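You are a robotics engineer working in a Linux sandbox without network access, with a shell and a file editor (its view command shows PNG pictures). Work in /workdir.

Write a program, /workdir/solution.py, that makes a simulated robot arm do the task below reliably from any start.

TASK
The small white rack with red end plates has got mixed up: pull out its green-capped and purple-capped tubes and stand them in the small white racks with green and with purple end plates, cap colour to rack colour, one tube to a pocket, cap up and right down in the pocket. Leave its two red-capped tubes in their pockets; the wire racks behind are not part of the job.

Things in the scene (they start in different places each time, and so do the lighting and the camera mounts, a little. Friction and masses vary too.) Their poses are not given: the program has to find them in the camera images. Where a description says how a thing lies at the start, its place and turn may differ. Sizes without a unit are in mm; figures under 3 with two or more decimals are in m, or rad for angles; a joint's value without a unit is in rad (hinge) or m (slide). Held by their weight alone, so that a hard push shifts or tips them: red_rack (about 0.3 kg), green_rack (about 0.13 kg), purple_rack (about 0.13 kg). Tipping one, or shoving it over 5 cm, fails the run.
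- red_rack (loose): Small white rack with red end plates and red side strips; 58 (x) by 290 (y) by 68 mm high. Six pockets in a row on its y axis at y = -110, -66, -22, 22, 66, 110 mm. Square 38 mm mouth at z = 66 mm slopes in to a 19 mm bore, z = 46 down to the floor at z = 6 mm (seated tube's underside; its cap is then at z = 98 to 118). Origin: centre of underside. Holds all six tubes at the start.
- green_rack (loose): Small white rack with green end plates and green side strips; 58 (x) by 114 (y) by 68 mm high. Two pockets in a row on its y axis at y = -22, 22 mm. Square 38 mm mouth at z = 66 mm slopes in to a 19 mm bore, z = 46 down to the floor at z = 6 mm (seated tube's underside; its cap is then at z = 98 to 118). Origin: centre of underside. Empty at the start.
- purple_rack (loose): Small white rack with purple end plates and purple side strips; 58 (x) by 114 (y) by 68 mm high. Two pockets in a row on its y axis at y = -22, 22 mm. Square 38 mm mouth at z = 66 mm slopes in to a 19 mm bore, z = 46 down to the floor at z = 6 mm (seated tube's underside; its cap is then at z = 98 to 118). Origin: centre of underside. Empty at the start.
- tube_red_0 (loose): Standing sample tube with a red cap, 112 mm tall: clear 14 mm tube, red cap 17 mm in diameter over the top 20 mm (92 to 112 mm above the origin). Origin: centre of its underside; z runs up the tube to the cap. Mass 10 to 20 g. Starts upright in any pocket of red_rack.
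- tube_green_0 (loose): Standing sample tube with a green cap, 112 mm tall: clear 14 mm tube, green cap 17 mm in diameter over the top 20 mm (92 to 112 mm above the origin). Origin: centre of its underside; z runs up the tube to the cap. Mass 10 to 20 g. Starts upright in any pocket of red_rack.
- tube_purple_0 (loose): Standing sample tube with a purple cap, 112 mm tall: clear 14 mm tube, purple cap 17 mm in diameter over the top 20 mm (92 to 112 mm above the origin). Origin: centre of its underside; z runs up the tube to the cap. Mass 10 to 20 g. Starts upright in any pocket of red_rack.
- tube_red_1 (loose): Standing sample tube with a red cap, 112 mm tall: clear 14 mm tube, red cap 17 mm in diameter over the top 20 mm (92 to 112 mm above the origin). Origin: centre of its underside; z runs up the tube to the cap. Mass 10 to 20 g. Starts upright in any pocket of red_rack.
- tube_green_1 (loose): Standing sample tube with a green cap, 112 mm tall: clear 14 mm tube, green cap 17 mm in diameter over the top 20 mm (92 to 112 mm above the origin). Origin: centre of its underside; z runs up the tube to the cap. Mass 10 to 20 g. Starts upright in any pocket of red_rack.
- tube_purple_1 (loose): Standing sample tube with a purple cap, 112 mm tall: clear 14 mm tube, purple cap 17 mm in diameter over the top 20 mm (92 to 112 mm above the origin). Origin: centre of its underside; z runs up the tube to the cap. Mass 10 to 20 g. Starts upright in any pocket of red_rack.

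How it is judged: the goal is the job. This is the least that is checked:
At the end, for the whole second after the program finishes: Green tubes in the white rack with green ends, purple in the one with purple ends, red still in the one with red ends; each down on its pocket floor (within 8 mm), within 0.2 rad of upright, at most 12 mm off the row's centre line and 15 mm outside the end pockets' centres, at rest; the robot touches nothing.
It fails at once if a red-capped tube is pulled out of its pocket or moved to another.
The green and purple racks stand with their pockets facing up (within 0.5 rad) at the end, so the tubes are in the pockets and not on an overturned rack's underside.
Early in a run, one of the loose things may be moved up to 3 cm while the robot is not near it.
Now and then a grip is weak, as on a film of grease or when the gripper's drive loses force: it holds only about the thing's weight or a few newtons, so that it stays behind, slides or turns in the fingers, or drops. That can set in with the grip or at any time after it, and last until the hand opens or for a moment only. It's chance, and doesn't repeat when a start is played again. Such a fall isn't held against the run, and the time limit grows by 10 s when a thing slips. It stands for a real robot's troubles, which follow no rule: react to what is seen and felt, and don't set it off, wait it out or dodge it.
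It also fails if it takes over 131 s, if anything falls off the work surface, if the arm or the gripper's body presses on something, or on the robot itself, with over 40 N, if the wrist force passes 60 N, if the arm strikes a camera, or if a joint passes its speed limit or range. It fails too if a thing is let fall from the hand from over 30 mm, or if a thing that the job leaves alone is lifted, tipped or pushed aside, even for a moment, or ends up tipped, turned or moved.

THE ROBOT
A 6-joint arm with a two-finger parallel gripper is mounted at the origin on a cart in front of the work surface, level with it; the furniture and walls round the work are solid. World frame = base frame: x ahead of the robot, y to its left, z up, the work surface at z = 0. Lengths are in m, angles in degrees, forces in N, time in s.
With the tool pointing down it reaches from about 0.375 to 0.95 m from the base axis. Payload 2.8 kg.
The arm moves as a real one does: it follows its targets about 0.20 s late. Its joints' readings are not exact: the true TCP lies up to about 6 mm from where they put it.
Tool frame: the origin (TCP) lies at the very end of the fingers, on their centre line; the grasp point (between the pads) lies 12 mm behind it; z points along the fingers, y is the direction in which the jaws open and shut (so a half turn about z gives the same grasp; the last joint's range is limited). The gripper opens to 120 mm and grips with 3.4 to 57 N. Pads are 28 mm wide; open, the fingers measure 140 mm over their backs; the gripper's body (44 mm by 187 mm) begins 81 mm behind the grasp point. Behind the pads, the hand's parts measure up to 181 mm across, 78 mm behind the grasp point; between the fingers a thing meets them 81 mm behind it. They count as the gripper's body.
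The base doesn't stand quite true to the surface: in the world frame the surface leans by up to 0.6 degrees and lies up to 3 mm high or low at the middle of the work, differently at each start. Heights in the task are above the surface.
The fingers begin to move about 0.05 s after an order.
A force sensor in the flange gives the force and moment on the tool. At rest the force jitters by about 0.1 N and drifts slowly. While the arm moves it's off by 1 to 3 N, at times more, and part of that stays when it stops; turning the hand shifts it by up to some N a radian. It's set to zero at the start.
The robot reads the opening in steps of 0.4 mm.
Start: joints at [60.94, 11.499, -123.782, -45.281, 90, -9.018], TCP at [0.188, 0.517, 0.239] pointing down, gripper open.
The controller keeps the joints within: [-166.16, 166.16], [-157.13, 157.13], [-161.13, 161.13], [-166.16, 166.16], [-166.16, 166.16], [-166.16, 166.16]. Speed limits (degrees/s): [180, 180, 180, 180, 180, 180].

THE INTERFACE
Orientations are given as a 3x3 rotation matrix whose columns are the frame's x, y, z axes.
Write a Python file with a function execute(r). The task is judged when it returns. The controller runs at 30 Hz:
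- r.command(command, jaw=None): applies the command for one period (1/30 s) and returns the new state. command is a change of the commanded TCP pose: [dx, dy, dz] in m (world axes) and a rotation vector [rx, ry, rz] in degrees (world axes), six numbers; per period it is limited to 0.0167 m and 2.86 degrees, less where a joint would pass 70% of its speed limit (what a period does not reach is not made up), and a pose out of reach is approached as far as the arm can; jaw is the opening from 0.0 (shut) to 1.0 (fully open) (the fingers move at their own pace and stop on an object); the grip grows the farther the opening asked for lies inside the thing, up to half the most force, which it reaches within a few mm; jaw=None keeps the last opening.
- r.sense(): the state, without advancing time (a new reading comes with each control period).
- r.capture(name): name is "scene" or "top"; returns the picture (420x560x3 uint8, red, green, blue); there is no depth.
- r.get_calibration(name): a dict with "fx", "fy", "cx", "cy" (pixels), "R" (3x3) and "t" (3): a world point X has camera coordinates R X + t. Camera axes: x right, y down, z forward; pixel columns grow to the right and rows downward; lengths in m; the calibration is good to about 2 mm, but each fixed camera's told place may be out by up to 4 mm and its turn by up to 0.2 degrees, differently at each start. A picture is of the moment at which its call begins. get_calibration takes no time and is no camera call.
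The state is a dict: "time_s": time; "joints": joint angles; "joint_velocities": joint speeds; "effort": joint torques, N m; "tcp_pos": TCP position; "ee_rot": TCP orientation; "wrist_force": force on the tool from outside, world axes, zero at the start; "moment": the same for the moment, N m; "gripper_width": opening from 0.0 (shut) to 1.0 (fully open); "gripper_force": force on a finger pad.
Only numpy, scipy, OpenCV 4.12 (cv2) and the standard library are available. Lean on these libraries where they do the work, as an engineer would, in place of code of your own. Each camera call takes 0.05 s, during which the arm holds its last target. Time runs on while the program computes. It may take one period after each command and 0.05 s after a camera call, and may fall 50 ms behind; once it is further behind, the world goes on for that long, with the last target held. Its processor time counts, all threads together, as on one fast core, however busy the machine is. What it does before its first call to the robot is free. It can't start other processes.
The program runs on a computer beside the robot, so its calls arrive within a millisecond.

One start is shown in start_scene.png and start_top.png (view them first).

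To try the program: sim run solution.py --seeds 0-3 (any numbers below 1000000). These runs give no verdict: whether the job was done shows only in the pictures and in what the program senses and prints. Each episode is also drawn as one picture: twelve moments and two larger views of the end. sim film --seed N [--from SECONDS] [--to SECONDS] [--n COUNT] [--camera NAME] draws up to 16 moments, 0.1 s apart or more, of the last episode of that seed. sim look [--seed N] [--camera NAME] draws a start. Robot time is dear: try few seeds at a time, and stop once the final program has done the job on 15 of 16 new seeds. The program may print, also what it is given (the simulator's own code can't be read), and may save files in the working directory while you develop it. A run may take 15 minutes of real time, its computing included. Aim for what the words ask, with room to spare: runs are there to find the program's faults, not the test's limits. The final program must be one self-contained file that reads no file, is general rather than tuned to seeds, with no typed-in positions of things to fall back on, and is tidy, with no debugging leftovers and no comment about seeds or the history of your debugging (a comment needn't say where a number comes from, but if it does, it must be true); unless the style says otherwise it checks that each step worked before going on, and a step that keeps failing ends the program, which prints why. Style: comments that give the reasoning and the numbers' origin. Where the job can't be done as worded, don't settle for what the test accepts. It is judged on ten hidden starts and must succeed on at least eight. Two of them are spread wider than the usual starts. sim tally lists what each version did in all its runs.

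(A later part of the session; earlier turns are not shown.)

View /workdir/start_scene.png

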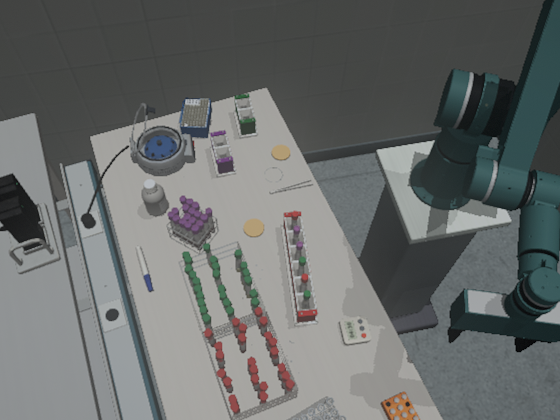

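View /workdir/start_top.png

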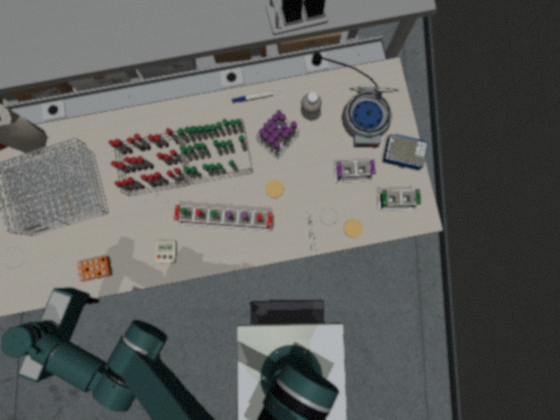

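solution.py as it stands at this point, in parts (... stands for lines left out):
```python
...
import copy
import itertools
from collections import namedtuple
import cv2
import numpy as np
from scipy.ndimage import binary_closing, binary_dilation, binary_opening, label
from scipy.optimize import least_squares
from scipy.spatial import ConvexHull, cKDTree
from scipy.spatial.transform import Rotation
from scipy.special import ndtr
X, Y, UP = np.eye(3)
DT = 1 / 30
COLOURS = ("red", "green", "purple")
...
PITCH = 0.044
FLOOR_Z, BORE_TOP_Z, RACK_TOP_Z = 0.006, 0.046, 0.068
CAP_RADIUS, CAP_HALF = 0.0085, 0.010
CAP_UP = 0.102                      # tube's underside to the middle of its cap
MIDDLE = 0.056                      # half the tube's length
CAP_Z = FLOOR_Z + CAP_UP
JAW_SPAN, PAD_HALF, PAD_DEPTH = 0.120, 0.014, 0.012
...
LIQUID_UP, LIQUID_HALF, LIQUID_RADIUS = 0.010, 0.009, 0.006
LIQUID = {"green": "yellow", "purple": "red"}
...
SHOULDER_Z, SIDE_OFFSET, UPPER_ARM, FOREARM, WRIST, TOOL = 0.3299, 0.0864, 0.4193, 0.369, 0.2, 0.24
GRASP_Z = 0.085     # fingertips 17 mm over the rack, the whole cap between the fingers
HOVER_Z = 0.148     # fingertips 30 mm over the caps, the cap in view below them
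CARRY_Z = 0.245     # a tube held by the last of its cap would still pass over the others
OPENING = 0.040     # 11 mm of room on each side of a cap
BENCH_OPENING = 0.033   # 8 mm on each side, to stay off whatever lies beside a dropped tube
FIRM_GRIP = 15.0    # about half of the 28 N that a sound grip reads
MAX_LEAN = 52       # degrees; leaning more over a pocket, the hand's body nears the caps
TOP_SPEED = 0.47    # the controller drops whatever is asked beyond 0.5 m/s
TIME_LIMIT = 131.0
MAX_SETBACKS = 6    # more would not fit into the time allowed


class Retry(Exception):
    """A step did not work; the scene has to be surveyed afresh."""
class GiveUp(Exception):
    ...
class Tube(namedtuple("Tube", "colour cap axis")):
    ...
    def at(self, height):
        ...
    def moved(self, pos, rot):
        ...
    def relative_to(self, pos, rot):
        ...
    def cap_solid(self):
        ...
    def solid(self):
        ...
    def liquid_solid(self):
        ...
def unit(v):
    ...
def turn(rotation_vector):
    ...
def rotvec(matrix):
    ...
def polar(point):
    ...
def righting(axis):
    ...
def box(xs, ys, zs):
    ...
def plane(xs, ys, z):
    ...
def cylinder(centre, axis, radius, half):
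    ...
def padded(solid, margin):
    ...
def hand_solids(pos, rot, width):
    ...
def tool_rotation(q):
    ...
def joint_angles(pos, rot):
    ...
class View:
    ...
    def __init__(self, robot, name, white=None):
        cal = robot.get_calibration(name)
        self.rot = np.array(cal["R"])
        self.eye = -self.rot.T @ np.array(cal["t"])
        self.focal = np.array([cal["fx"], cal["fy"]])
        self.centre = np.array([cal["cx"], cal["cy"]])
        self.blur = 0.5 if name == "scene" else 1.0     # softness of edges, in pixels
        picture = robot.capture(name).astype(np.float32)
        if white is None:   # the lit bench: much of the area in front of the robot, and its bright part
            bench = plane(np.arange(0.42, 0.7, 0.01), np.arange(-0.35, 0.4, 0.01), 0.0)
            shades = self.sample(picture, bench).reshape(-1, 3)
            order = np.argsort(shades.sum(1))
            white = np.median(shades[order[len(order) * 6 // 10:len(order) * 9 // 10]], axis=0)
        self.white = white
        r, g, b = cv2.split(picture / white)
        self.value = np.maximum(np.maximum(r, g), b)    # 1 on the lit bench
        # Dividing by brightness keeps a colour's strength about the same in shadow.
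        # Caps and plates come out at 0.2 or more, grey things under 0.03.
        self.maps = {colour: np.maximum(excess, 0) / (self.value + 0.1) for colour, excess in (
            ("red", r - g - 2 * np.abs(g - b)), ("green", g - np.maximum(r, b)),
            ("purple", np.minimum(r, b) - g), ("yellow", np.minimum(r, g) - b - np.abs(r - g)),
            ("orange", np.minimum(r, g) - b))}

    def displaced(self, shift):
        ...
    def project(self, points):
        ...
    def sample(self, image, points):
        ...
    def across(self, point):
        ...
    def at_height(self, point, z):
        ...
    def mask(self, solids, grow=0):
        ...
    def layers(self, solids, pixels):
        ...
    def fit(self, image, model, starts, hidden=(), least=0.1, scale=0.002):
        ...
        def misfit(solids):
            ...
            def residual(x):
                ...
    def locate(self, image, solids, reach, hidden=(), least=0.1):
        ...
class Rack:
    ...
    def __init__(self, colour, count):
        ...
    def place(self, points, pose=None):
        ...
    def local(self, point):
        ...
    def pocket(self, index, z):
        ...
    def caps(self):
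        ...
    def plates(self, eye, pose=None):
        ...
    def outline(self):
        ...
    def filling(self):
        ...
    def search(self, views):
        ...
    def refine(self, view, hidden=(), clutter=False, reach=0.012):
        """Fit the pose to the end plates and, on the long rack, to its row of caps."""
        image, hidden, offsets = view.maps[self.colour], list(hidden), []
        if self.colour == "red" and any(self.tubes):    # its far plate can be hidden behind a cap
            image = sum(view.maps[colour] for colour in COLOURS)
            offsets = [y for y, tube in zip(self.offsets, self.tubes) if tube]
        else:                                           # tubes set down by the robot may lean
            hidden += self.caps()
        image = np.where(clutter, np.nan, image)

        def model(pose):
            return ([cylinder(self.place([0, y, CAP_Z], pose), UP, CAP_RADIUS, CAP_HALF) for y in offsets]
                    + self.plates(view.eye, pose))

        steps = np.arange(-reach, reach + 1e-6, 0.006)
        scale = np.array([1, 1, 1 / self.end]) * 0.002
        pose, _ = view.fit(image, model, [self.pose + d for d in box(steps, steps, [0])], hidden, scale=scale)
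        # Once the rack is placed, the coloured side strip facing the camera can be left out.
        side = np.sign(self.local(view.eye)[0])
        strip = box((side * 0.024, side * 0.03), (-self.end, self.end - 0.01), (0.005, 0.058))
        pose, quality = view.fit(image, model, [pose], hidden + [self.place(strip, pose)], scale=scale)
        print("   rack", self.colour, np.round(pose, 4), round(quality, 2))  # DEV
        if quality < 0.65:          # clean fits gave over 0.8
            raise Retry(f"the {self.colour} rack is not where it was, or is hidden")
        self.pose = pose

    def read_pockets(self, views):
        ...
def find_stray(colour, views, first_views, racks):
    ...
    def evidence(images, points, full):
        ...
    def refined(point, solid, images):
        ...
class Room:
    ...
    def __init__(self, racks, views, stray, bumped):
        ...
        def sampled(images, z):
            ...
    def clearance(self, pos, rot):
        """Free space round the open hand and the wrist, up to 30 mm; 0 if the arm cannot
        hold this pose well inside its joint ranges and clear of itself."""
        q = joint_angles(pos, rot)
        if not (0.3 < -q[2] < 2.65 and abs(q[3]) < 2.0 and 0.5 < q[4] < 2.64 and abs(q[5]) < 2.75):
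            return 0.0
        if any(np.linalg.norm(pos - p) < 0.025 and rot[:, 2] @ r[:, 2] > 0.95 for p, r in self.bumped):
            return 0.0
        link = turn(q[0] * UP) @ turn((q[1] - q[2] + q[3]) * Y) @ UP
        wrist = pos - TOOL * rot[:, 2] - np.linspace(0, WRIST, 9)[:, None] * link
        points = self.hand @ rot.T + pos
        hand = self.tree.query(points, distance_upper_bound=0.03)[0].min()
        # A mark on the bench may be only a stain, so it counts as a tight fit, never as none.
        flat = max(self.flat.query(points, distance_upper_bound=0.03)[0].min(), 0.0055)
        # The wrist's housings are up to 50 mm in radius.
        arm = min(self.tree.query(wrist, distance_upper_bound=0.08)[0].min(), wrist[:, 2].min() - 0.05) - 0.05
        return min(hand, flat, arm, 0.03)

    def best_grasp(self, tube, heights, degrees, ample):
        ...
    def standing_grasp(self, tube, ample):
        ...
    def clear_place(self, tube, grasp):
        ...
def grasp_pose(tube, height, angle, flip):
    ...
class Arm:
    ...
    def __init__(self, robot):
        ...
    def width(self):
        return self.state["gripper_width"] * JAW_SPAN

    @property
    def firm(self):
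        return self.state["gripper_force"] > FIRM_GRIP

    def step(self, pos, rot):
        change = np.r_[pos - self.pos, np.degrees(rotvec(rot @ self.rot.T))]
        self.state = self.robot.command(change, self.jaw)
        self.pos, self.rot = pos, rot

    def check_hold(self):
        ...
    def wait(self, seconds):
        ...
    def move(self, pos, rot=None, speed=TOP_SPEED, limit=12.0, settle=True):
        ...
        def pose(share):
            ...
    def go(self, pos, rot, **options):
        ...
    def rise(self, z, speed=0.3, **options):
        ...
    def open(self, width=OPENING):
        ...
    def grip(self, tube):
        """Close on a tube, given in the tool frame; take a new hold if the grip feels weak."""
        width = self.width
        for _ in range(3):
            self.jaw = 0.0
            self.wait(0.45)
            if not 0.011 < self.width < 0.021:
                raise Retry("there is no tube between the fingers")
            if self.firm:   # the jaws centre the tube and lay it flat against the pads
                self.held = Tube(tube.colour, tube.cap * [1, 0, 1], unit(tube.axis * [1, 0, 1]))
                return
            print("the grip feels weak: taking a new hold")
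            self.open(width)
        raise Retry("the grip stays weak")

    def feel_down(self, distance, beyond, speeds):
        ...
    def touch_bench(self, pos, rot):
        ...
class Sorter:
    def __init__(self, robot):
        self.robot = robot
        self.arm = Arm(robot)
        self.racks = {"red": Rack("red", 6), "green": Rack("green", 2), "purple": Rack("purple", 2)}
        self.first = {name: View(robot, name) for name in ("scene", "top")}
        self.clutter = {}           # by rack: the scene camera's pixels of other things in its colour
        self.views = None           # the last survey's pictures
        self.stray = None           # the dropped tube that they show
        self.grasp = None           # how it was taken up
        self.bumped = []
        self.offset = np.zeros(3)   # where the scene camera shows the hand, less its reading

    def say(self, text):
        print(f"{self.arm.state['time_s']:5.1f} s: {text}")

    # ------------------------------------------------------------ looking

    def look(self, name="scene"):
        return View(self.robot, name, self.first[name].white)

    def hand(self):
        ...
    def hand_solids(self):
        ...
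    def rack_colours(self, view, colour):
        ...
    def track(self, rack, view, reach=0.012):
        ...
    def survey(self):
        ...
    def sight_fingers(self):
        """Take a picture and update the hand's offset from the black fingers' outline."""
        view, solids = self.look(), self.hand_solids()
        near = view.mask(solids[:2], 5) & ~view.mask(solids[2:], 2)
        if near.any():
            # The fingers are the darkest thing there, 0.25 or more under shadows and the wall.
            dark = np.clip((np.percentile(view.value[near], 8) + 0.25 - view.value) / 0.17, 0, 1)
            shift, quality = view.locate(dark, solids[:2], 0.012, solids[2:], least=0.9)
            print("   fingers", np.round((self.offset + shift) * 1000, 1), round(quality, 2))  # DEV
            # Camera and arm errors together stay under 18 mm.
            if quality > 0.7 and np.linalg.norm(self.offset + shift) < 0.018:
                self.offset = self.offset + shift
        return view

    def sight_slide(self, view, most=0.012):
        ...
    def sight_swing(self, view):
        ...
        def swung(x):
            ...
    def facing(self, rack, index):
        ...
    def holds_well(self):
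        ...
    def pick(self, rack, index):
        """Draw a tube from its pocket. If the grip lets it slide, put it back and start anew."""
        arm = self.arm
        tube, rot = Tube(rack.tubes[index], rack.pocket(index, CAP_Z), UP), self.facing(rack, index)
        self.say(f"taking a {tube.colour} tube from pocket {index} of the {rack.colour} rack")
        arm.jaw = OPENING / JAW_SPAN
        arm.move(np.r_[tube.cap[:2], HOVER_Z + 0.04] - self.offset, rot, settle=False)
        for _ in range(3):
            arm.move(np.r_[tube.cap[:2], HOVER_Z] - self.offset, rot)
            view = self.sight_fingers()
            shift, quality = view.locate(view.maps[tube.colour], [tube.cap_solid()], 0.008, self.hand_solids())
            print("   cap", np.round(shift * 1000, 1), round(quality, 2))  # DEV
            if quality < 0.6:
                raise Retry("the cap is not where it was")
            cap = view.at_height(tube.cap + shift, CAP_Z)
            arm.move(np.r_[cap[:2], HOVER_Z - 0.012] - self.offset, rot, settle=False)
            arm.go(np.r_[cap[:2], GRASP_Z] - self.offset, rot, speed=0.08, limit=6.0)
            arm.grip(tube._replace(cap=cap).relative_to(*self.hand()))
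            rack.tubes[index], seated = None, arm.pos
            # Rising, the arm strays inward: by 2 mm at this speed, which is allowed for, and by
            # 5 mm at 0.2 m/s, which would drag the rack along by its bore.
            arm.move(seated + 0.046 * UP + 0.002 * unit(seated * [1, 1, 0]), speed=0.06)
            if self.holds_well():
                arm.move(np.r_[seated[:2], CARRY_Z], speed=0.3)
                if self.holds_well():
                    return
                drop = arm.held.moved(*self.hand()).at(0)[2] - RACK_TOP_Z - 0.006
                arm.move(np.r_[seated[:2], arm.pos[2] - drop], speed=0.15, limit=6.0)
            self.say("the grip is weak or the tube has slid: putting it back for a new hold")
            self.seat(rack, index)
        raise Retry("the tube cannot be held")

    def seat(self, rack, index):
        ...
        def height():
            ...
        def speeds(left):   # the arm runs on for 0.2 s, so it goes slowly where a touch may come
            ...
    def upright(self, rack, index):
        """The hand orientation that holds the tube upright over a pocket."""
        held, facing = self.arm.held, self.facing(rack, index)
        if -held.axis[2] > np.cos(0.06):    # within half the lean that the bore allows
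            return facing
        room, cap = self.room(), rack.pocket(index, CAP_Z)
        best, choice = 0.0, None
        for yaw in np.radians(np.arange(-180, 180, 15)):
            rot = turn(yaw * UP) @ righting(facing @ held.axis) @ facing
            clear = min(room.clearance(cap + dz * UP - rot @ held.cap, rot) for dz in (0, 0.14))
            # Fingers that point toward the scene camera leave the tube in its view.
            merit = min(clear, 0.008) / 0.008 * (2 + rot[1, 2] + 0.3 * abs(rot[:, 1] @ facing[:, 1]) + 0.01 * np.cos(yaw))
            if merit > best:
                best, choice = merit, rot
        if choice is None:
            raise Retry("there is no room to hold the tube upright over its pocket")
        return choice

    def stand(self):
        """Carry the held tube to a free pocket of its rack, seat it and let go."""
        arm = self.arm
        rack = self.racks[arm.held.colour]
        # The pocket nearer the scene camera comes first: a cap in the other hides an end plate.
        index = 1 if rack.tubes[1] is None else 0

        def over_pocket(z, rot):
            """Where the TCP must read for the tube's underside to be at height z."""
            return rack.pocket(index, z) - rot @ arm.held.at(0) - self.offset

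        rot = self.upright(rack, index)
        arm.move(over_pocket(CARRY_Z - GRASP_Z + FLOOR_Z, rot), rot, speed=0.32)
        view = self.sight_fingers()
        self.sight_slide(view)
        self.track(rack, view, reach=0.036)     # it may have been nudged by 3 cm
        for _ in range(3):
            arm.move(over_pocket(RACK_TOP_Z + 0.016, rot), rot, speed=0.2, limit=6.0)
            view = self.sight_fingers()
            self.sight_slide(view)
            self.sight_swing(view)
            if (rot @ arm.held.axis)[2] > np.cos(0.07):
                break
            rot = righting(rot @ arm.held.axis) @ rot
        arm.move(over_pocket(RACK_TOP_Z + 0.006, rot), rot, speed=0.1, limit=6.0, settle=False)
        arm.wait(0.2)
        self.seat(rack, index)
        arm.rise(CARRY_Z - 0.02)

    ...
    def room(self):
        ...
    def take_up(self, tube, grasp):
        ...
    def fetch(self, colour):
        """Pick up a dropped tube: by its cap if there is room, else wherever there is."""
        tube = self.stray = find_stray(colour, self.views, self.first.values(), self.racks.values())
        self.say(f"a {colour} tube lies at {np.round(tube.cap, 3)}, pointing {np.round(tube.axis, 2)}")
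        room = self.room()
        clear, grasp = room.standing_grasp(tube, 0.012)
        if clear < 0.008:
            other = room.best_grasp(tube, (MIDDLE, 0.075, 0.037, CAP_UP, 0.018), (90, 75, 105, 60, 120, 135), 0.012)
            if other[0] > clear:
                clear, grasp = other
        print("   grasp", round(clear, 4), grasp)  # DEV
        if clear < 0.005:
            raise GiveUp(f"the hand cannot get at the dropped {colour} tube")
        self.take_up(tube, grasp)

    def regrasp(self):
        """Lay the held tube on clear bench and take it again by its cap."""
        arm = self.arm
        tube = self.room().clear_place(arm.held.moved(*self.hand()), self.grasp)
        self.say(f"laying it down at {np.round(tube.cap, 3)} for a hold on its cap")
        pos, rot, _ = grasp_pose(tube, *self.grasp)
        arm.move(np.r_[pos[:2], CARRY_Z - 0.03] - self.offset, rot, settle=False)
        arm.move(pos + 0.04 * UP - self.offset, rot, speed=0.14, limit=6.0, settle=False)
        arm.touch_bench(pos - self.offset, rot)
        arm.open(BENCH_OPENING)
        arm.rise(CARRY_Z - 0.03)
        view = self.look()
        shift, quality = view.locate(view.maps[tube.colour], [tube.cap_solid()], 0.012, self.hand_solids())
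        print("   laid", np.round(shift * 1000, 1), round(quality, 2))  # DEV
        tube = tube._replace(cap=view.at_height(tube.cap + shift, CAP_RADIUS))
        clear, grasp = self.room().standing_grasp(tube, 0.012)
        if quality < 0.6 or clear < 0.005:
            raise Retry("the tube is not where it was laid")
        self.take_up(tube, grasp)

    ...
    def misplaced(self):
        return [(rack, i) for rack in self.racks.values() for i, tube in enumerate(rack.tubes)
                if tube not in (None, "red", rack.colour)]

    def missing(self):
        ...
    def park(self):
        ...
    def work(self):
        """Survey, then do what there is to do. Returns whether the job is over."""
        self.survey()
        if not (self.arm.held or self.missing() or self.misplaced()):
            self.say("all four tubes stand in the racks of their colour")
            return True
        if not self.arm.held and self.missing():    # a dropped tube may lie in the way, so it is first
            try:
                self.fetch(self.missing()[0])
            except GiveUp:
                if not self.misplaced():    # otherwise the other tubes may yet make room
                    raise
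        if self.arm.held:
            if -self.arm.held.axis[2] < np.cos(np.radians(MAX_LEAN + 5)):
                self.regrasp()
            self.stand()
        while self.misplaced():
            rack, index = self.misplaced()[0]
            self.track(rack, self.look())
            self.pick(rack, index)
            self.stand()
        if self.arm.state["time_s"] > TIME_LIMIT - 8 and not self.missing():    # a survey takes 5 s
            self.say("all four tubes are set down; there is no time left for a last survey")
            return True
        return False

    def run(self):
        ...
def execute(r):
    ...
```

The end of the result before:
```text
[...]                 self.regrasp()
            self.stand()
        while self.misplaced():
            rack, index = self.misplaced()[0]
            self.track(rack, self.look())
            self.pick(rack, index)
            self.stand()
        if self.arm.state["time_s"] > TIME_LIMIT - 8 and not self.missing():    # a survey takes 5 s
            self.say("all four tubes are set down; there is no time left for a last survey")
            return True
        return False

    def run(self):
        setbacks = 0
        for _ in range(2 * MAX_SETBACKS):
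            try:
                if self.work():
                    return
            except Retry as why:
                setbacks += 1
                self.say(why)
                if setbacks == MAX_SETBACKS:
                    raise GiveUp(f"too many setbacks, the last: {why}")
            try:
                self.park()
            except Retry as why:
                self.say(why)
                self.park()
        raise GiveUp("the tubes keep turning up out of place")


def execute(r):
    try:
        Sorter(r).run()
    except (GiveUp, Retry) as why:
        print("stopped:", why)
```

```bash
cd /workdir; python3 - <<'E'
s=open('solution.py').read()
def rep(a,b,n=1):
    global s
    assert s.count(a)==n,(s.count(a),a); s=s.replace(a,b)
rep("""            shift, quality = view.locate(view.maps[tube.colour], [tube.cap_solid()], 0.008, self.hand_solids())
""","""            # A tube that leans in its bore has its cap up to 10 mm off the pocket's centre.
            shift, quality = view.locate(view.maps[tube.colour], [tube.cap_solid()], 0.012, self.hand_solids())
""")
rep("""        # The pocket nearer the scene""","""        if all(rack.tubes):
            raise Retry(f"the {rack.colour} rack has no free pocket")
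        # The pocket nearer the scene""")
rep("""        return [(rack, i) for rack in self.racks.values() for i, tube""",'''        """The pockets to be emptied; first any in a small rack, as it blocks another tube."""
        return [(rack, i) for rack in reversed(self.racks.values()) for i, tube''')
rep("if -self.arm.held.axis[2] < np.cos(np.radians(MAX_LEAN + 5)):","if self.grasp and -self.arm.held.axis[2] < np.cos(np.radians(MAX_LEAN + 5)):")
rep("        self.bumped = []\n","        self.bumped = []            # grasp poses that the hand set out for and did not reach\n")
rep("# clean fits gave over 0.8","# clean fits gave about 0.8 or more")
rep("come out at 0.2 or more","come out at about 0.2 or more")
rep("# The fingers are the darkest thing there, 0.25 or more under shadows and the wall.","# The fingers are the darkest thing there; shadows are mostly 0.25 or more lighter.")
rep("# The wrist's housings are up to 50 mm in radius.","# 50 mm stands for the radius of the wrist's housings, estimated from the pictures.")
rep("""            merit = min(clear, 0.008) / 0.008 * (2 + rot[1, 2] + 0.3 * abs(rot[:, 1] @ facing[:, 1]) + 0.01 * np.cos(yaw))
""","""            # Next in weight come jaws across the row, then the smaller turn.
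            merit = 2 + rot[1, 2] + 0.3 * abs(rot[:, 1] @ facing[:, 1]) + 0.01 * np.cos(yaw)
            merit *= min(clear / 0.008, 1)
""")
rep("""            other = room.best_grasp(tube, (MIDDLE, 0.075, 0.037, CAP_UP, 0.018), (90, 75, 105, 60, 120, 135), 0.012)
""","""            heights, degrees = (MIDDLE, 0.075, 0.037, CAP_UP, 0.018), (90, 75, 105, 60, 120, 135)
            other = room.best_grasp(tube, heights, degrees, 0.012)
""")
rep("""        if clear < 0.005:
            raise GiveUp""","""        if clear < LEAST_ROOM:
            raise GiveUp""")
rep("or clear < 0.005:","or clear < LEAST_ROOM:")
rep("[0].min(), 0.0055)","[0].min(), 1.1 * LEAST_ROOM)")
rep("TOP_SPEED =","LEAST_ROOM = 0.005  # nearer than this to the mapped points, the hand may be inside a thing\nTOP_SPEED =")
rep("""            print("the grip feels weak: taking a new hold")""","""            self.say("the grip feels weak: taking a new hold")""")
rep('''    def say(self, text):
        print(f"{self.arm.state['time_s']:5.1f} s: {text}")

''','')
rep("        self.first = {","        self.say = self.arm.say\n        self.first = {")
rep("    def step(self, pos, rot):",'''    def say(self, text):
        print(f"{self.state['time_s']:5.1f} s: {text}")

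    def step(self, pos, rot):''')
open('dev_solution.py','w').write(s)
open('solution.py','w').write(''.join(l for l in s.splitlines(True) if '# DEV' not in l))
E
python3 -m pyflakes solution.py 2>&1 | head; awk 'length>118{print FILENAME": "FNR": "length}' solution.py; wc -l solution.py; sed -n '1,/^class Sorter/p' solution.py | sed -n '1,70p;330,700p'
```

```text
solution.py: 549: 119
1097 solution.py
"""Sort the green- and purple-capped tubes from the red rack into the racks of their colour.

The told camera poses and the arm's readings can disagree by over a centimetre, and a
pocket's bore leaves a tube only 2.5 mm. So racks, caps, fingers and the held tube are all
measured in the scene camera's pictures, where most of those errors cancel, and the wrist
force guides the last millimetres. The top camera, which the wrist blocks during the work,
serves for surveys from the start pose.

A grip that feels weak or lets the tube slide is renewed with the tube back in its pocket.
A dropped tube is looked for, picked up with the hand tilted, and turned upright.

Lengths are in m, angles in rad, forces in N.
"""
import copy
import itertools
from collections import namedtuple

import cv2
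import numpy as np
from scipy.ndimage import binary_closing, binary_dilation, binary_opening, label
from scipy.optimize import least_squares
from scipy.spatial.transform import Rotation
from scipy.special import ndtr

X, Y, UP = np.eye(3)
DT = 1 / 30
COLOURS = ("red", "green", "purple")

# Sizes given in the task.
PITCH = 0.044
FLOOR_Z, BORE_TOP_Z, RACK_TOP_Z = 0.006, 0.046, 0.068
CAP_RADIUS, CAP_HALF = 0.0085, 0.010
CAP_UP = 0.102                      # tube's underside to the middle of its cap
MIDDLE = 0.056                      # half the tube's length
CAP_Z = FLOOR_Z + CAP_UP
JAW_SPAN, PAD_HALF, PAD_DEPTH = 0.120, 0.014, 0.012

# Measured in the pictures: the liquid that marks a tube's lower end, and its colour by cap.
LIQUID_UP, LIQUID_HALF, LIQUID_RADIUS = 0.010, 0.009, 0.006
LIQUID = {"green": "yellow", "purple": "red"}

# Link lengths, from a fit of the reported TCP poses to the reported joint angles.
SHOULDER_Z, SIDE_OFFSET, UPPER_ARM, FOREARM, WRIST, TOOL = 0.3299, 0.0864, 0.4193, 0.369, 0.2, 0.24

GRASP_Z = 0.085     # fingertips 17 mm over the rack, the whole cap between the fingers
HOVER_Z = 0.148     # fingertips 30 mm over the caps, the cap in view below them
CARRY_Z = 0.245     # a tube held by the last of its cap would still pass over the others
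OPENING = 0.040     # 11 mm of room on each side of a cap
BENCH_OPENING = 0.033   # 8 mm on each side, to stay off whatever lies beside a dropped tube
FIRM_GRIP = 15.0    # about half of the 28 N that a sound grip reads
MAX_LEAN = 52       # degrees; leaning more over a pocket, the hand's body nears the caps
LEAST_ROOM = 0.005  # nearer than this to the mapped points, the hand may be inside a thing
TOP_SPEED = 0.47    # the controller drops whatever is asked beyond 0.5 m/s
TIME_LIMIT = 131.0
MAX_SETBACKS = 6    # more would not fit into the time allowed


class Retry(Exception):
    """A step did not work; the scene has to be surveyed afresh."""


class GiveUp(Exception):
    """The job cannot be finished."""


class Tube(namedtuple("Tube", "colour cap axis")):
    """A tube: the centre of its cap and the unit vector from its underside to the cap."""

    def at(self, height):
        that height coincide. Tubes in the wire racks fail the empty surround.
        """
        step = 0.003
        if self.pose is None:       # the whole bench within the arm's reach
            xs, ys = np.arange(0.27, 0.85, step), np.arange(-0.6, 0.66, step)
            yaws = np.radians(np.arange(-88, 90, 4))
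        else:                       # a rack may have been nudged, by 3 cm at most
            span = np.arange(-self.end - 0.08, self.end + 0.08, step)
            xs, ys = self.pose[0] + span, self.pose[1] + span
            yaws = self.pose[2] + np.radians(np.arange(-20, 21, 4))
        points = plane(xs, ys, RACK_TOP_Z)
        seen = np.min([cv2.dilate(np.minimum(view.sample(view.maps[self.colour], points) / 0.15, 1),
                                  np.ones((3, 3))) for view in views], axis=0)
        middle = self.end + 0.006
        n = int((middle + 0.04) / step)
        cells = plane(*[np.arange(-n, n + 1) * step] * 2, 0.0)
        best, pose = -np.inf, None
        for yaw in yaws:
            x, y, _ = np.abs(cells @ turn(yaw * UP)).transpose(2, 0, 1)
            bars = (x < 0.022) & (np.abs(y - middle) < 0.005)
            surround = ((x < 0.04) & (y < middle + 0.025) & ~((x < 0.015) & (y < middle))
                        & ~((x < 0.029) & (np.abs(y - middle) < 0.012)))
            kernel = bars / bars.sum() - 2 * surround / surround.sum()
            score = cv2.filter2D(seen, -1, kernel.astype(np.float32), borderType=cv2.BORDER_CONSTANT)
            i, j = np.unravel_index(score.argmax(), score.shape)
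            if score[i, j] > best:
                best, pose = score[i, j], np.array([xs[i], ys[j], yaw])
        if best < 0.4:      # racks in full view scored over 0.7
            raise Retry(f"the {self.colour} rack is not to be seen")
        self.pose = pose

    def refine(self, view, hidden=(), clutter=False, reach=0.012):
        """Fit the pose to the end plates and, on the long rack, to its row of caps."""
        image, hidden, offsets = view.maps[self.colour], list(hidden), []
        if self.colour == "red" and any(self.tubes):    # its far plate can be hidden behind a cap
            image = sum(view.maps[colour] for colour in COLOURS)
            offsets = [y for y, tube in zip(self.offsets, self.tubes) if tube]
        else:                                           # tubes set down by the robot may lean
            hidden += self.caps()
        image = np.where(clutter, np.nan, image)

        def model(pose):
            return ([cylinder(self.place([0, y, CAP_Z], pose), UP, CAP_RADIUS, CAP_HALF) for y in offsets]
                    + self.plates(view.eye, pose))

        steps = np.arange(-reach, reach + 1e-6, 0.006)
        scale = np.array([1, 1, 1 / self.end]) * 0.002
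        pose, _ = view.fit(image, model, [self.pose + d for d in box(steps, steps, [0])], hidden, scale=scale)
        # Once the rack is placed, the coloured side strip facing the camera can be left out.
        side = np.sign(self.local(view.eye)[0])
        strip = box((side * 0.024, side * 0.03), (-self.end, self.end - 0.01), (0.005, 0.058))
        pose, quality = view.fit(image, model, [pose], hidden + [self.place(strip, pose)], scale=scale)
        if quality < 0.65:          # clean fits gave about 0.8 or more
            raise Retry(f"the {self.colour} rack is not where it was, or is hidden")
        self.pose = pose

    def read_pockets(self, views):
        """Note for each pocket the colour that all views show at a seated cap's height."""
        lean = np.linspace(-0.009, 0.009, 7)
        scores = np.ones((len(COLOURS), len(self.offsets), len(lean) ** 2))
        points = np.array([self.place(box(lean, lean + y, [CAP_Z])) for y in self.offsets])
        for view in views:
            for score, colour in zip(scores, COLOURS):
                valid = ~view.mask(self.plates(view.eye)[:2] if colour == self.colour else [])
                coloured = cv2.blur(((view.maps[colour] > 0.1) & valid).astype(np.float32), (5, 5))
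                share = coloured / np.maximum(cv2.blur(valid.astype(np.float32), (5, 5)), 0.5)
                np.minimum(score, view.sample(share, points), out=score)
        best = scores.max(axis=2).T
        self.tubes = [COLOURS[s.argmax()] if s.max() > 0.45 else None for s in best]


def find_stray(colour, views, first_views, racks):
    """Find a tube outside the pockets by the colour that was not there at the first survey."""
    known = [solid for rack in racks for solid in rack.caps()]
    caps, liquids, bodies = [], [], []
    for view, first in zip(views, first_views):
        for images, name in ((caps, colour), (liquids, LIQUID[colour])):
            hidden = known + [rack.outline() for rack in racks if rack.colour == name]
            new = view.maps[name] - cv2.dilate(first.maps[name], np.ones((3, 3)))
            images.append(np.maximum(new, 0) * ~view.mask(hidden, 1))
        bodies.append(np.abs(cv2.blur(view.value - first.value, (3, 3))))

    def evidence(images, points, full):
        return sum(np.minimum(view.sample(cv2.blur(image, (3, 3)), points) / full, 1)
                   for view, image in zip(views, images))

    # A rack may hide the cap from one camera; the lowest place that fits is then taken.
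    best, cap = 0.0, None
    for z in np.arange(CAP_RADIUS, 0.17, 0.01):
        points = plane(np.arange(0.28, 0.85, 0.003), np.arange(-0.5, 0.6, 0.003), z)
        score = cv2.blur(evidence(caps, points, 0.2), (3, 3)) - (0.15 + z) * (z > CAP_RADIUS)
        if score.max() > best:
            best, cap = score.max(), points.reshape(-1, 3)[score.argmax()]
    if best < 0.5:
        raise Retry(f"a {colour} tube is not to be seen")

    # The axis leads from the cap, along a changed strip of picture, to the liquid.
    azimuth, slope = box(np.radians(np.arange(0, 360, 3)), np.radians(np.arange(-40, 86, 5)), [0]).T[:2]
    axes = np.column_stack([np.cos(slope) * np.cos(azimuth), np.cos(slope) * np.sin(azimuth), np.sin(slope)])
    axes = axes[cap[2] - CAP_UP * axes[:, 2] > -0.002]
    points = cap - axes[:, None] * np.linspace(0.02, CAP_UP - LIQUID_UP, 12)[:, None]
    score = evidence(liquids, points[:, -1:], 0.12)[:, 0] + evidence(bodies, points, 0.2).mean(1)
    if cap[2] < 0.02:
        score += 0.3 * (axes[:, 2] == 0)
    tube = Tube(colour, cap, axes[score.argmax()])

    def refined(point, solid, images):
        """Where the lines of sight meet; on the bench, one line of sight is enough."""
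        on_bench = point[2] < 0.02
        rows, values = [UP * (1.0 if on_bench else 0.1), 0.02 * X, 0.02 * Y], [0.0, 0.0, 0.0]
        if on_bench:
            values[0] = CAP_RADIUS - point[2]
        for view, image, weight in zip(views, images, (1.0, 0.5)):
            shift, quality = view.locate(image, [solid], 0.008, least=0.05)
            if quality > 0.6:
                rows += list(weight * view.across(point))
                values += list(weight * view.across(point) @ shift)
        return point + np.linalg.lstsq(np.array(rows), np.array(values), rcond=None)[0]

    cap = refined(tube.cap, tube.cap_solid(), caps)
    return Tube(colour, cap, unit(cap - refined(tube.at(LIQUID_UP), tube.liquid_solid(), liquids)))


class Room:
    """What the hand must keep clear of when it leaves its usual upright poses."""

    def __init__(self, racks, views, stray, bumped):
        """Map the bench from a survey's pictures, leaving out the stray tube (if any).
        `bumped` lists hand poses on the way to which the hand has met something."""
        self.bumped = bumped
        cells = plane(np.arange(0.28, 0.9, 0.004), np.arange(-0.56, 0.8, 0.004), 0.0)
        ignored = [view.mask([stray.solid()] if stray else [], 3) for view in views]
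        bare = [binary_opening(np.abs(view.value - 1) + sum(view.maps.values()) / 2 < 0.13, np.ones((3, 3))) | skip
                for view, skip in zip(views, ignored)]

        def sampled(images, z):
            return np.array([view.sample(image.astype(np.float32), cells + z * UP)
                             for view, image in zip(views, images)])

        # The bench is convex: its edges enclose the patches over 50 cm2 that both cameras see bare.
        patches, _ = label(binary_opening(sampled(bare, 0).min(0) > 0.5, np.ones((5, 5))))
        bench = cells[(patches > 0) & (np.bincount(patches.ravel())[patches] * 0.004**2 > 0.005)][:, :2]
        self.edges = ConvexHull(bench).equations
        degrees = cv2.minAreaRect(bench.astype(np.float32))[2]
        frame = turn(np.radians((degrees + 45) % 90 - 45) * UP)[:2, :2]
        on_bench = (cells[..., :2] @ frame > (bench @ frame).min(0) + 0.01).all(2)

        # Something stands wherever no camera sees bare bench, unless both see the same shade
        # there, as of a shadow. It reaches up until a camera sees past it; 125 mm is enough
        # to rule out any grasp near it, and lets the hand lean over it at a pocket.
        shades = sampled([cv2.GaussianBlur(view.value, (0, 0), 1.5) for view in views], 0)
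        unlike = binary_closing(np.ptp(shades, axis=0) > 0.08, np.ones((4, 4)))
        column = binary_opening(on_bench & unlike & (sampled(bare, 0).max(0) < 0.5), np.ones((3, 3)))
        strong = [(sum(view.maps[c] for c in COLOURS) > 0.12) & ~skip for view, skip in zip(views, ignored)]
        near_rack = np.any([(np.abs(rack.local(cells))[..., :2] < [0.045, rack.end + 0.04]).all(2)
                            for rack in racks], axis=0)
        solid = [rack.filling() for rack in racks]      # their shapes are known better
        for z in np.arange(0.005, 0.126, 0.008):
            column &= sampled(bare, z).max(0) < 0.5
            caps = sampled(strong, z).min(0) > 0.5      # the wire racks show little but their caps
            solid.append(cells[(column | caps) & ~near_rack] + z * UP)
        self.tree = cKDTree(np.vstack(solid))

        # Flat things (coasters, tweezers) differ from the bench round them in both pictures.
        marks = []
        for view, skip, contrast in zip(views, ignored, (0.08, 0.04)):  # the top camera is blurrier
            level = cv2.medianBlur(np.clip(view.value * 170, 0, 255).astype(np.uint8), 9) / 170
            marks.append(((np.abs(view.value - level) > contrast) | (view.maps["orange"] > 0.15)) & ~skip)
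        scene, top = sampled(marks, 0.003) > 0.2
        self.flat = cKDTree(cells[scene & binary_dilation(top, iterations=2)] + 0.003 * UP)

        backs = np.array([-1, -1, 1, 1]) * (BENCH_OPENING / 2 + np.array([0.010, 0, 0, 0.010]))
        self.hand = np.vstack([
            box(np.linspace(-PAD_HALF, PAD_HALF, 5), backs, np.linspace(-0.08, 0, 9)),
            box((-0.022, 0, 0.022), np.linspace(-0.094, 0.094, 17), [-0.09]),
            box((-0.022, 0.022), np.linspace(-0.094, 0.094, 17), (-0.105, -0.12, -0.14, -0.16))])

    def clearance(self, pos, rot):
        """Free space round the open hand and the wrist, up to 30 mm; 0 if the arm cannot
        hold this pose well inside its joint ranges and clear of itself."""
        q = joint_angles(pos, rot)
        if not (0.3 < -q[2] < 2.65 and abs(q[3]) < 2.0 and 0.5 < q[4] < 2.64 and abs(q[5]) < 2.75):
            return 0.0
        if any(np.linalg.norm(pos - p) < 0.025 and rot[:, 2] @ r[:, 2] > 0.95 for p, r in self.bumped):
            return 0.0
        link = turn(q[0] * UP) @ turn((q[1] - q[2] + q[3]) * Y) @ UP
        wrist = pos - TOOL * rot[:, 2] - np.linspace(0, WRIST, 9)[:, None] * link
        points = self.hand @ rot.T + pos
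        hand = self.tree.query(points, distance_upper_bound=0.03)[0].min()
        # A mark on the bench may be only a stain, so it counts as a tight fit, never as none.
        flat = max(self.flat.query(points, distance_upper_bound=0.03)[0].min(), 1.1 * LEAST_ROOM)
        # 50 mm stands for the radius of the wrist's housings, estimated from the pictures.
        arm = min(self.tree.query(wrist, distance_upper_bound=0.08)[0].min(), wrist[:, 2].min() - 0.05) - 0.05
        return min(hand, flat, arm, 0.03)

    def best_grasp(self, tube, heights, degrees, ample):
        """Of these grasps on a stray tube, the first with ample clearance, else the roomiest.
        Returns the clearance and the grasp."""
        best, choice = 0.0, None
        for angle, height, flip in itertools.product(np.radians(degrees), heights, (1, -1)):
            pos, rot, _ = grasp_pose(tube, height, angle, flip)
            if -rot[2, 2] > np.cos(np.radians(47)):     # tilted more, the hand's body nears the bench
                clear = min(self.clearance(pos, rot), self.clearance(np.r_[pos[:2], CARRY_Z], rot), ample)
                if clear > best:
                    best, choice = clear, (height, angle, flip)
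        return best, choice

    def standing_grasp(self, tube, ample):
        """A grasp on the cap from which the tube can be turned upright."""
        return self.best_grasp(tube, [CAP_UP], (0, 15, 30, 45, MAX_LEAN), ample)

    def clear_place(self, tube, grasp):
        """The nearest place on bare bench where a tube held so can be laid for a standing grasp."""
        middles = box(np.arange(0.4, 0.7, 0.02), np.arange(-0.4, 0.42, 0.02), [CAP_RADIUS])
        middles = middles[np.argsort(np.linalg.norm(middles - tube.at(MIDDLE), axis=1))]
        # Pointing outward or sideways, the cap has the leaning hand on a side the arm can reach.
        axes = np.array([turn(yaw * UP) @ X for yaw in np.radians([-90, 90, -60, 60, -30, 30, 0, -120, 120])])
        lines = middles[:, None, None] + axes[:, None] * np.linspace(-MIDDLE, MIDDLE, 7)[:, None]
        inside = -(lines[..., :2] @ self.edges[:, :2].T + self.edges[:, 2]).max((2, 3))
        free = np.minimum(*[tree.query(lines, distance_upper_bound=0.04)[0].min(2) for tree in (self.tree, self.flat)])
        for margin in (0.016, 0.009):
            for i, j in np.argwhere((inside > 0.04) & (free > margin + 0.012)):
                laid = Tube(tube.colour, middles[i] + (CAP_UP - MIDDLE) * axes[j], axes[j])
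                if (self.clearance(*grasp_pose(laid, *grasp)[:2]) > margin
                        and self.standing_grasp(laid, margin)[0] >= margin):
                    return laid
        raise GiveUp(f"there is no room to lay the {tube.colour} tube down for a new hold")


def grasp_pose(tube, height, angle, flip):
    """Hand pose for gripping a stray tube `height` above its underside, with the jaws level
    and the fingers `angle` off the tube's axis. Also says if the fingertips meet the bench."""
    side = unit(np.cross(UP, tube.axis))
    fingers = turn(-angle * side) @ -tube.axis
    rot = np.column_stack([np.cross(flip * side, fingers), flip * side, fingers])
    point = tube.at(height)
    corner = -PAD_HALF * np.sign(rot[2, 0]) * rot[:, 0]     # the pads' lowest
    pos = point + PAD_DEPTH * fingers
    if pos[2] + corner[2] > 0.008:
        return pos, rot, False
    # On the bench a tilted pad reaches the tube only with that corner, so it goes beside it.
    pos = point - corner * min(1, 2 * abs(rot[2, 0]))
    return np.r_[pos[:2], -corner[2]], rot, True


# ---------------------------------------------------------------- arm

class Arm:
    """Smooth, force-guarded motion. `pos` and `rot` are the commanded pose."""

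    def __init__(self, robot):
        self.robot = robot
        self.state = robot.sense()
        self.pos, self.rot = self.state["tcp_pos"], self.state["ee_rot"]
        self.home = (self.pos, self.rot)
        self.jaw = None
        self.held = None    # the tube in the hand, in the tool frame

    @property
    def width(self):
        return self.state["gripper_width"] * JAW_SPAN

    @property
    def firm(self):
        return self.state["gripper_force"] > FIRM_GRIP

    def say(self, text):
        print(f"{self.state['time_s']:5.1f} s: {text}")

    def step(self, pos, rot):
        change = np.r_[pos - self.pos, np.degrees(rotvec(rot @ self.rot.T))]
        self.state = self.robot.command(change, self.jaw)
        self.pos, self.rot = pos, rot

    def check_hold(self):
        if self.held and self.width < 0.010:    # narrower than any part of a tube
            self.held = None
            raise Retry("the tube slipped out of the fingers")

    def wait(self, seconds):
        """Hold still; returns the mean wrist force."""
        forces = []
        for _ in range(round(seconds / DT)):
            self.step(self.pos, self.rot)
            forces.append(self.state["wrist_force"])
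        return np.mean(forces, axis=0)

    def move(self, pos, rot=None, speed=TOP_SPEED, limit=12.0, settle=True):
        """Go to a pose with this peak speed, and back off on meeting a force over `limit`.

        The path bends round the base, since a long straight one would pass too close to it.
        """
        rot = self.rot if rot is None else rot
        pos0, rot0, force0 = self.pos, self.rot, self.state["wrist_force"]
        spin = rotvec(rot @ rot0.T)
        q0, q1 = joint_angles(pos0, rot0), joint_angles(pos, rot)

        def pose(share):
            radius, bearing, z = polar(pos0) + share * (polar(pos) - polar(pos0))
            point = np.array([radius * np.cos(bearing), radius * np.sin(bearing), z])
            if np.linalg.norm(spin) > 0.3:      # turning as the joints would keeps them in range
                return point, tool_rotation(q0 + share * (q1 - q0))
            return point, turn(share * spin) @ rot0

        # The fastest eighth of the path sets the pace.
        samples = [pose(k / 8) for k in range(9)]
        length = 8 * max(np.linalg.norm(b[0] - a[0]) for a, b in zip(samples, samples[1:]))
        angle = 8 * max(np.linalg.norm(rotvec(b[1] @ a[1].T)) for a, b in zip(samples, samples[1:]))
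        sweep = 8 * np.abs(np.diff(np.unwrap([joint_angles(*p) for p in samples], axis=0), axis=0)).max()
        # A half cosine peaks at pi/2 of its mean speed. The hand turns at under 1.3 rad/s and
        # the joints at under 1.8 (the controller allows 1.5 and 2.2); acceleration is 1.2 m/s2.
        seconds = np.pi / 2 * max(length / speed, angle / 1.3, sweep / 1.8, np.sqrt(length / 0.6), 0.1)
        count = int(np.ceil(seconds / DT))
        shares = list(0.5 - 0.5 * np.cos(np.pi * np.arange(1, count + 1) / count))
        path = [(pos0, rot0)]
        for share in shares + [1.0] * (11 if settle else 0):    # 0.37 s outlasts the arm's lag
            path.append(pose(share))
            self.step(*path[-1])
            # Turning the hand shifts the force reading by some N a radian.
            if np.linalg.norm(self.state["wrist_force"] - force0) > limit + 3 * angle:
                for earlier in path[-3:-24:-2]:
                    self.step(*earlier)
                self.wait(0.3)
                raise Retry("the hand met something on its way")
        self.check_hold()
        if settle:      # at rest and free, the reading shows any part of a command not carried out
            self.pos, self.rot = self.state["tcp_pos"], self.state["ee_rot"]

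    def go(self, pos, rot, **options):
        """Move, then take up what is left of the way."""
        self.move(pos, rot, **options)
        if np.linalg.norm(self.pos - pos) > 0.002 or np.linalg.norm(rotvec(rot @ self.rot.T)) > 0.01:
            self.move(pos, rot, **options)
        if np.linalg.norm(self.pos - pos) > 0.006:
            raise Retry("the arm cannot reach its target")

    def rise(self, z, speed=0.3, **options):
        if self.pos[2] < z:
            self.move(np.r_[self.pos[:2], z], speed=speed, **options)

    def open(self, width=OPENING):
        self.held, self.jaw = None, width / JAW_SPAN
        self.wait(0.35)

    def grip(self, tube):
        """Close on a tube, given in the tool frame; take a new hold if the grip feels weak."""
        width = self.width
        for _ in range(3):
            self.jaw = 0.0
            self.wait(0.45)
            if not 0.011 < self.width < 0.021:
                raise Retry("there is no tube between the fingers")
            if self.firm:   # the jaws centre the tube and lay it flat against the pads
                self.held = Tube(tube.colour, tube.cap * [1, 0, 1], unit(tube.axis * [1, 0, 1]))
                return
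            self.say("the grip feels weak: taking a new hold")
            self.open(width)
        raise Retry("the grip stays weak")

    def feel_down(self, distance, beyond, speeds):
        """Go down onto a floor expected `distance` below, and at most `beyond` further.

        speeds(left) gives the speed with that much way left. The hand gives way sideways to
        the push of a pocket's sloping mouth. Returns the way left at a firm stop, or None.
        """
        force0 = self.wait(0.15)
        self.pos = self.state["tcp_pos"]
        end = self.pos[2] - distance
        force, lowest, stalled, stop = np.zeros(3), np.inf, 0, None
        for _ in range(round(8 / DT)):
            force += 0.6 * (self.state["wrist_force"] - force0 - force)
```

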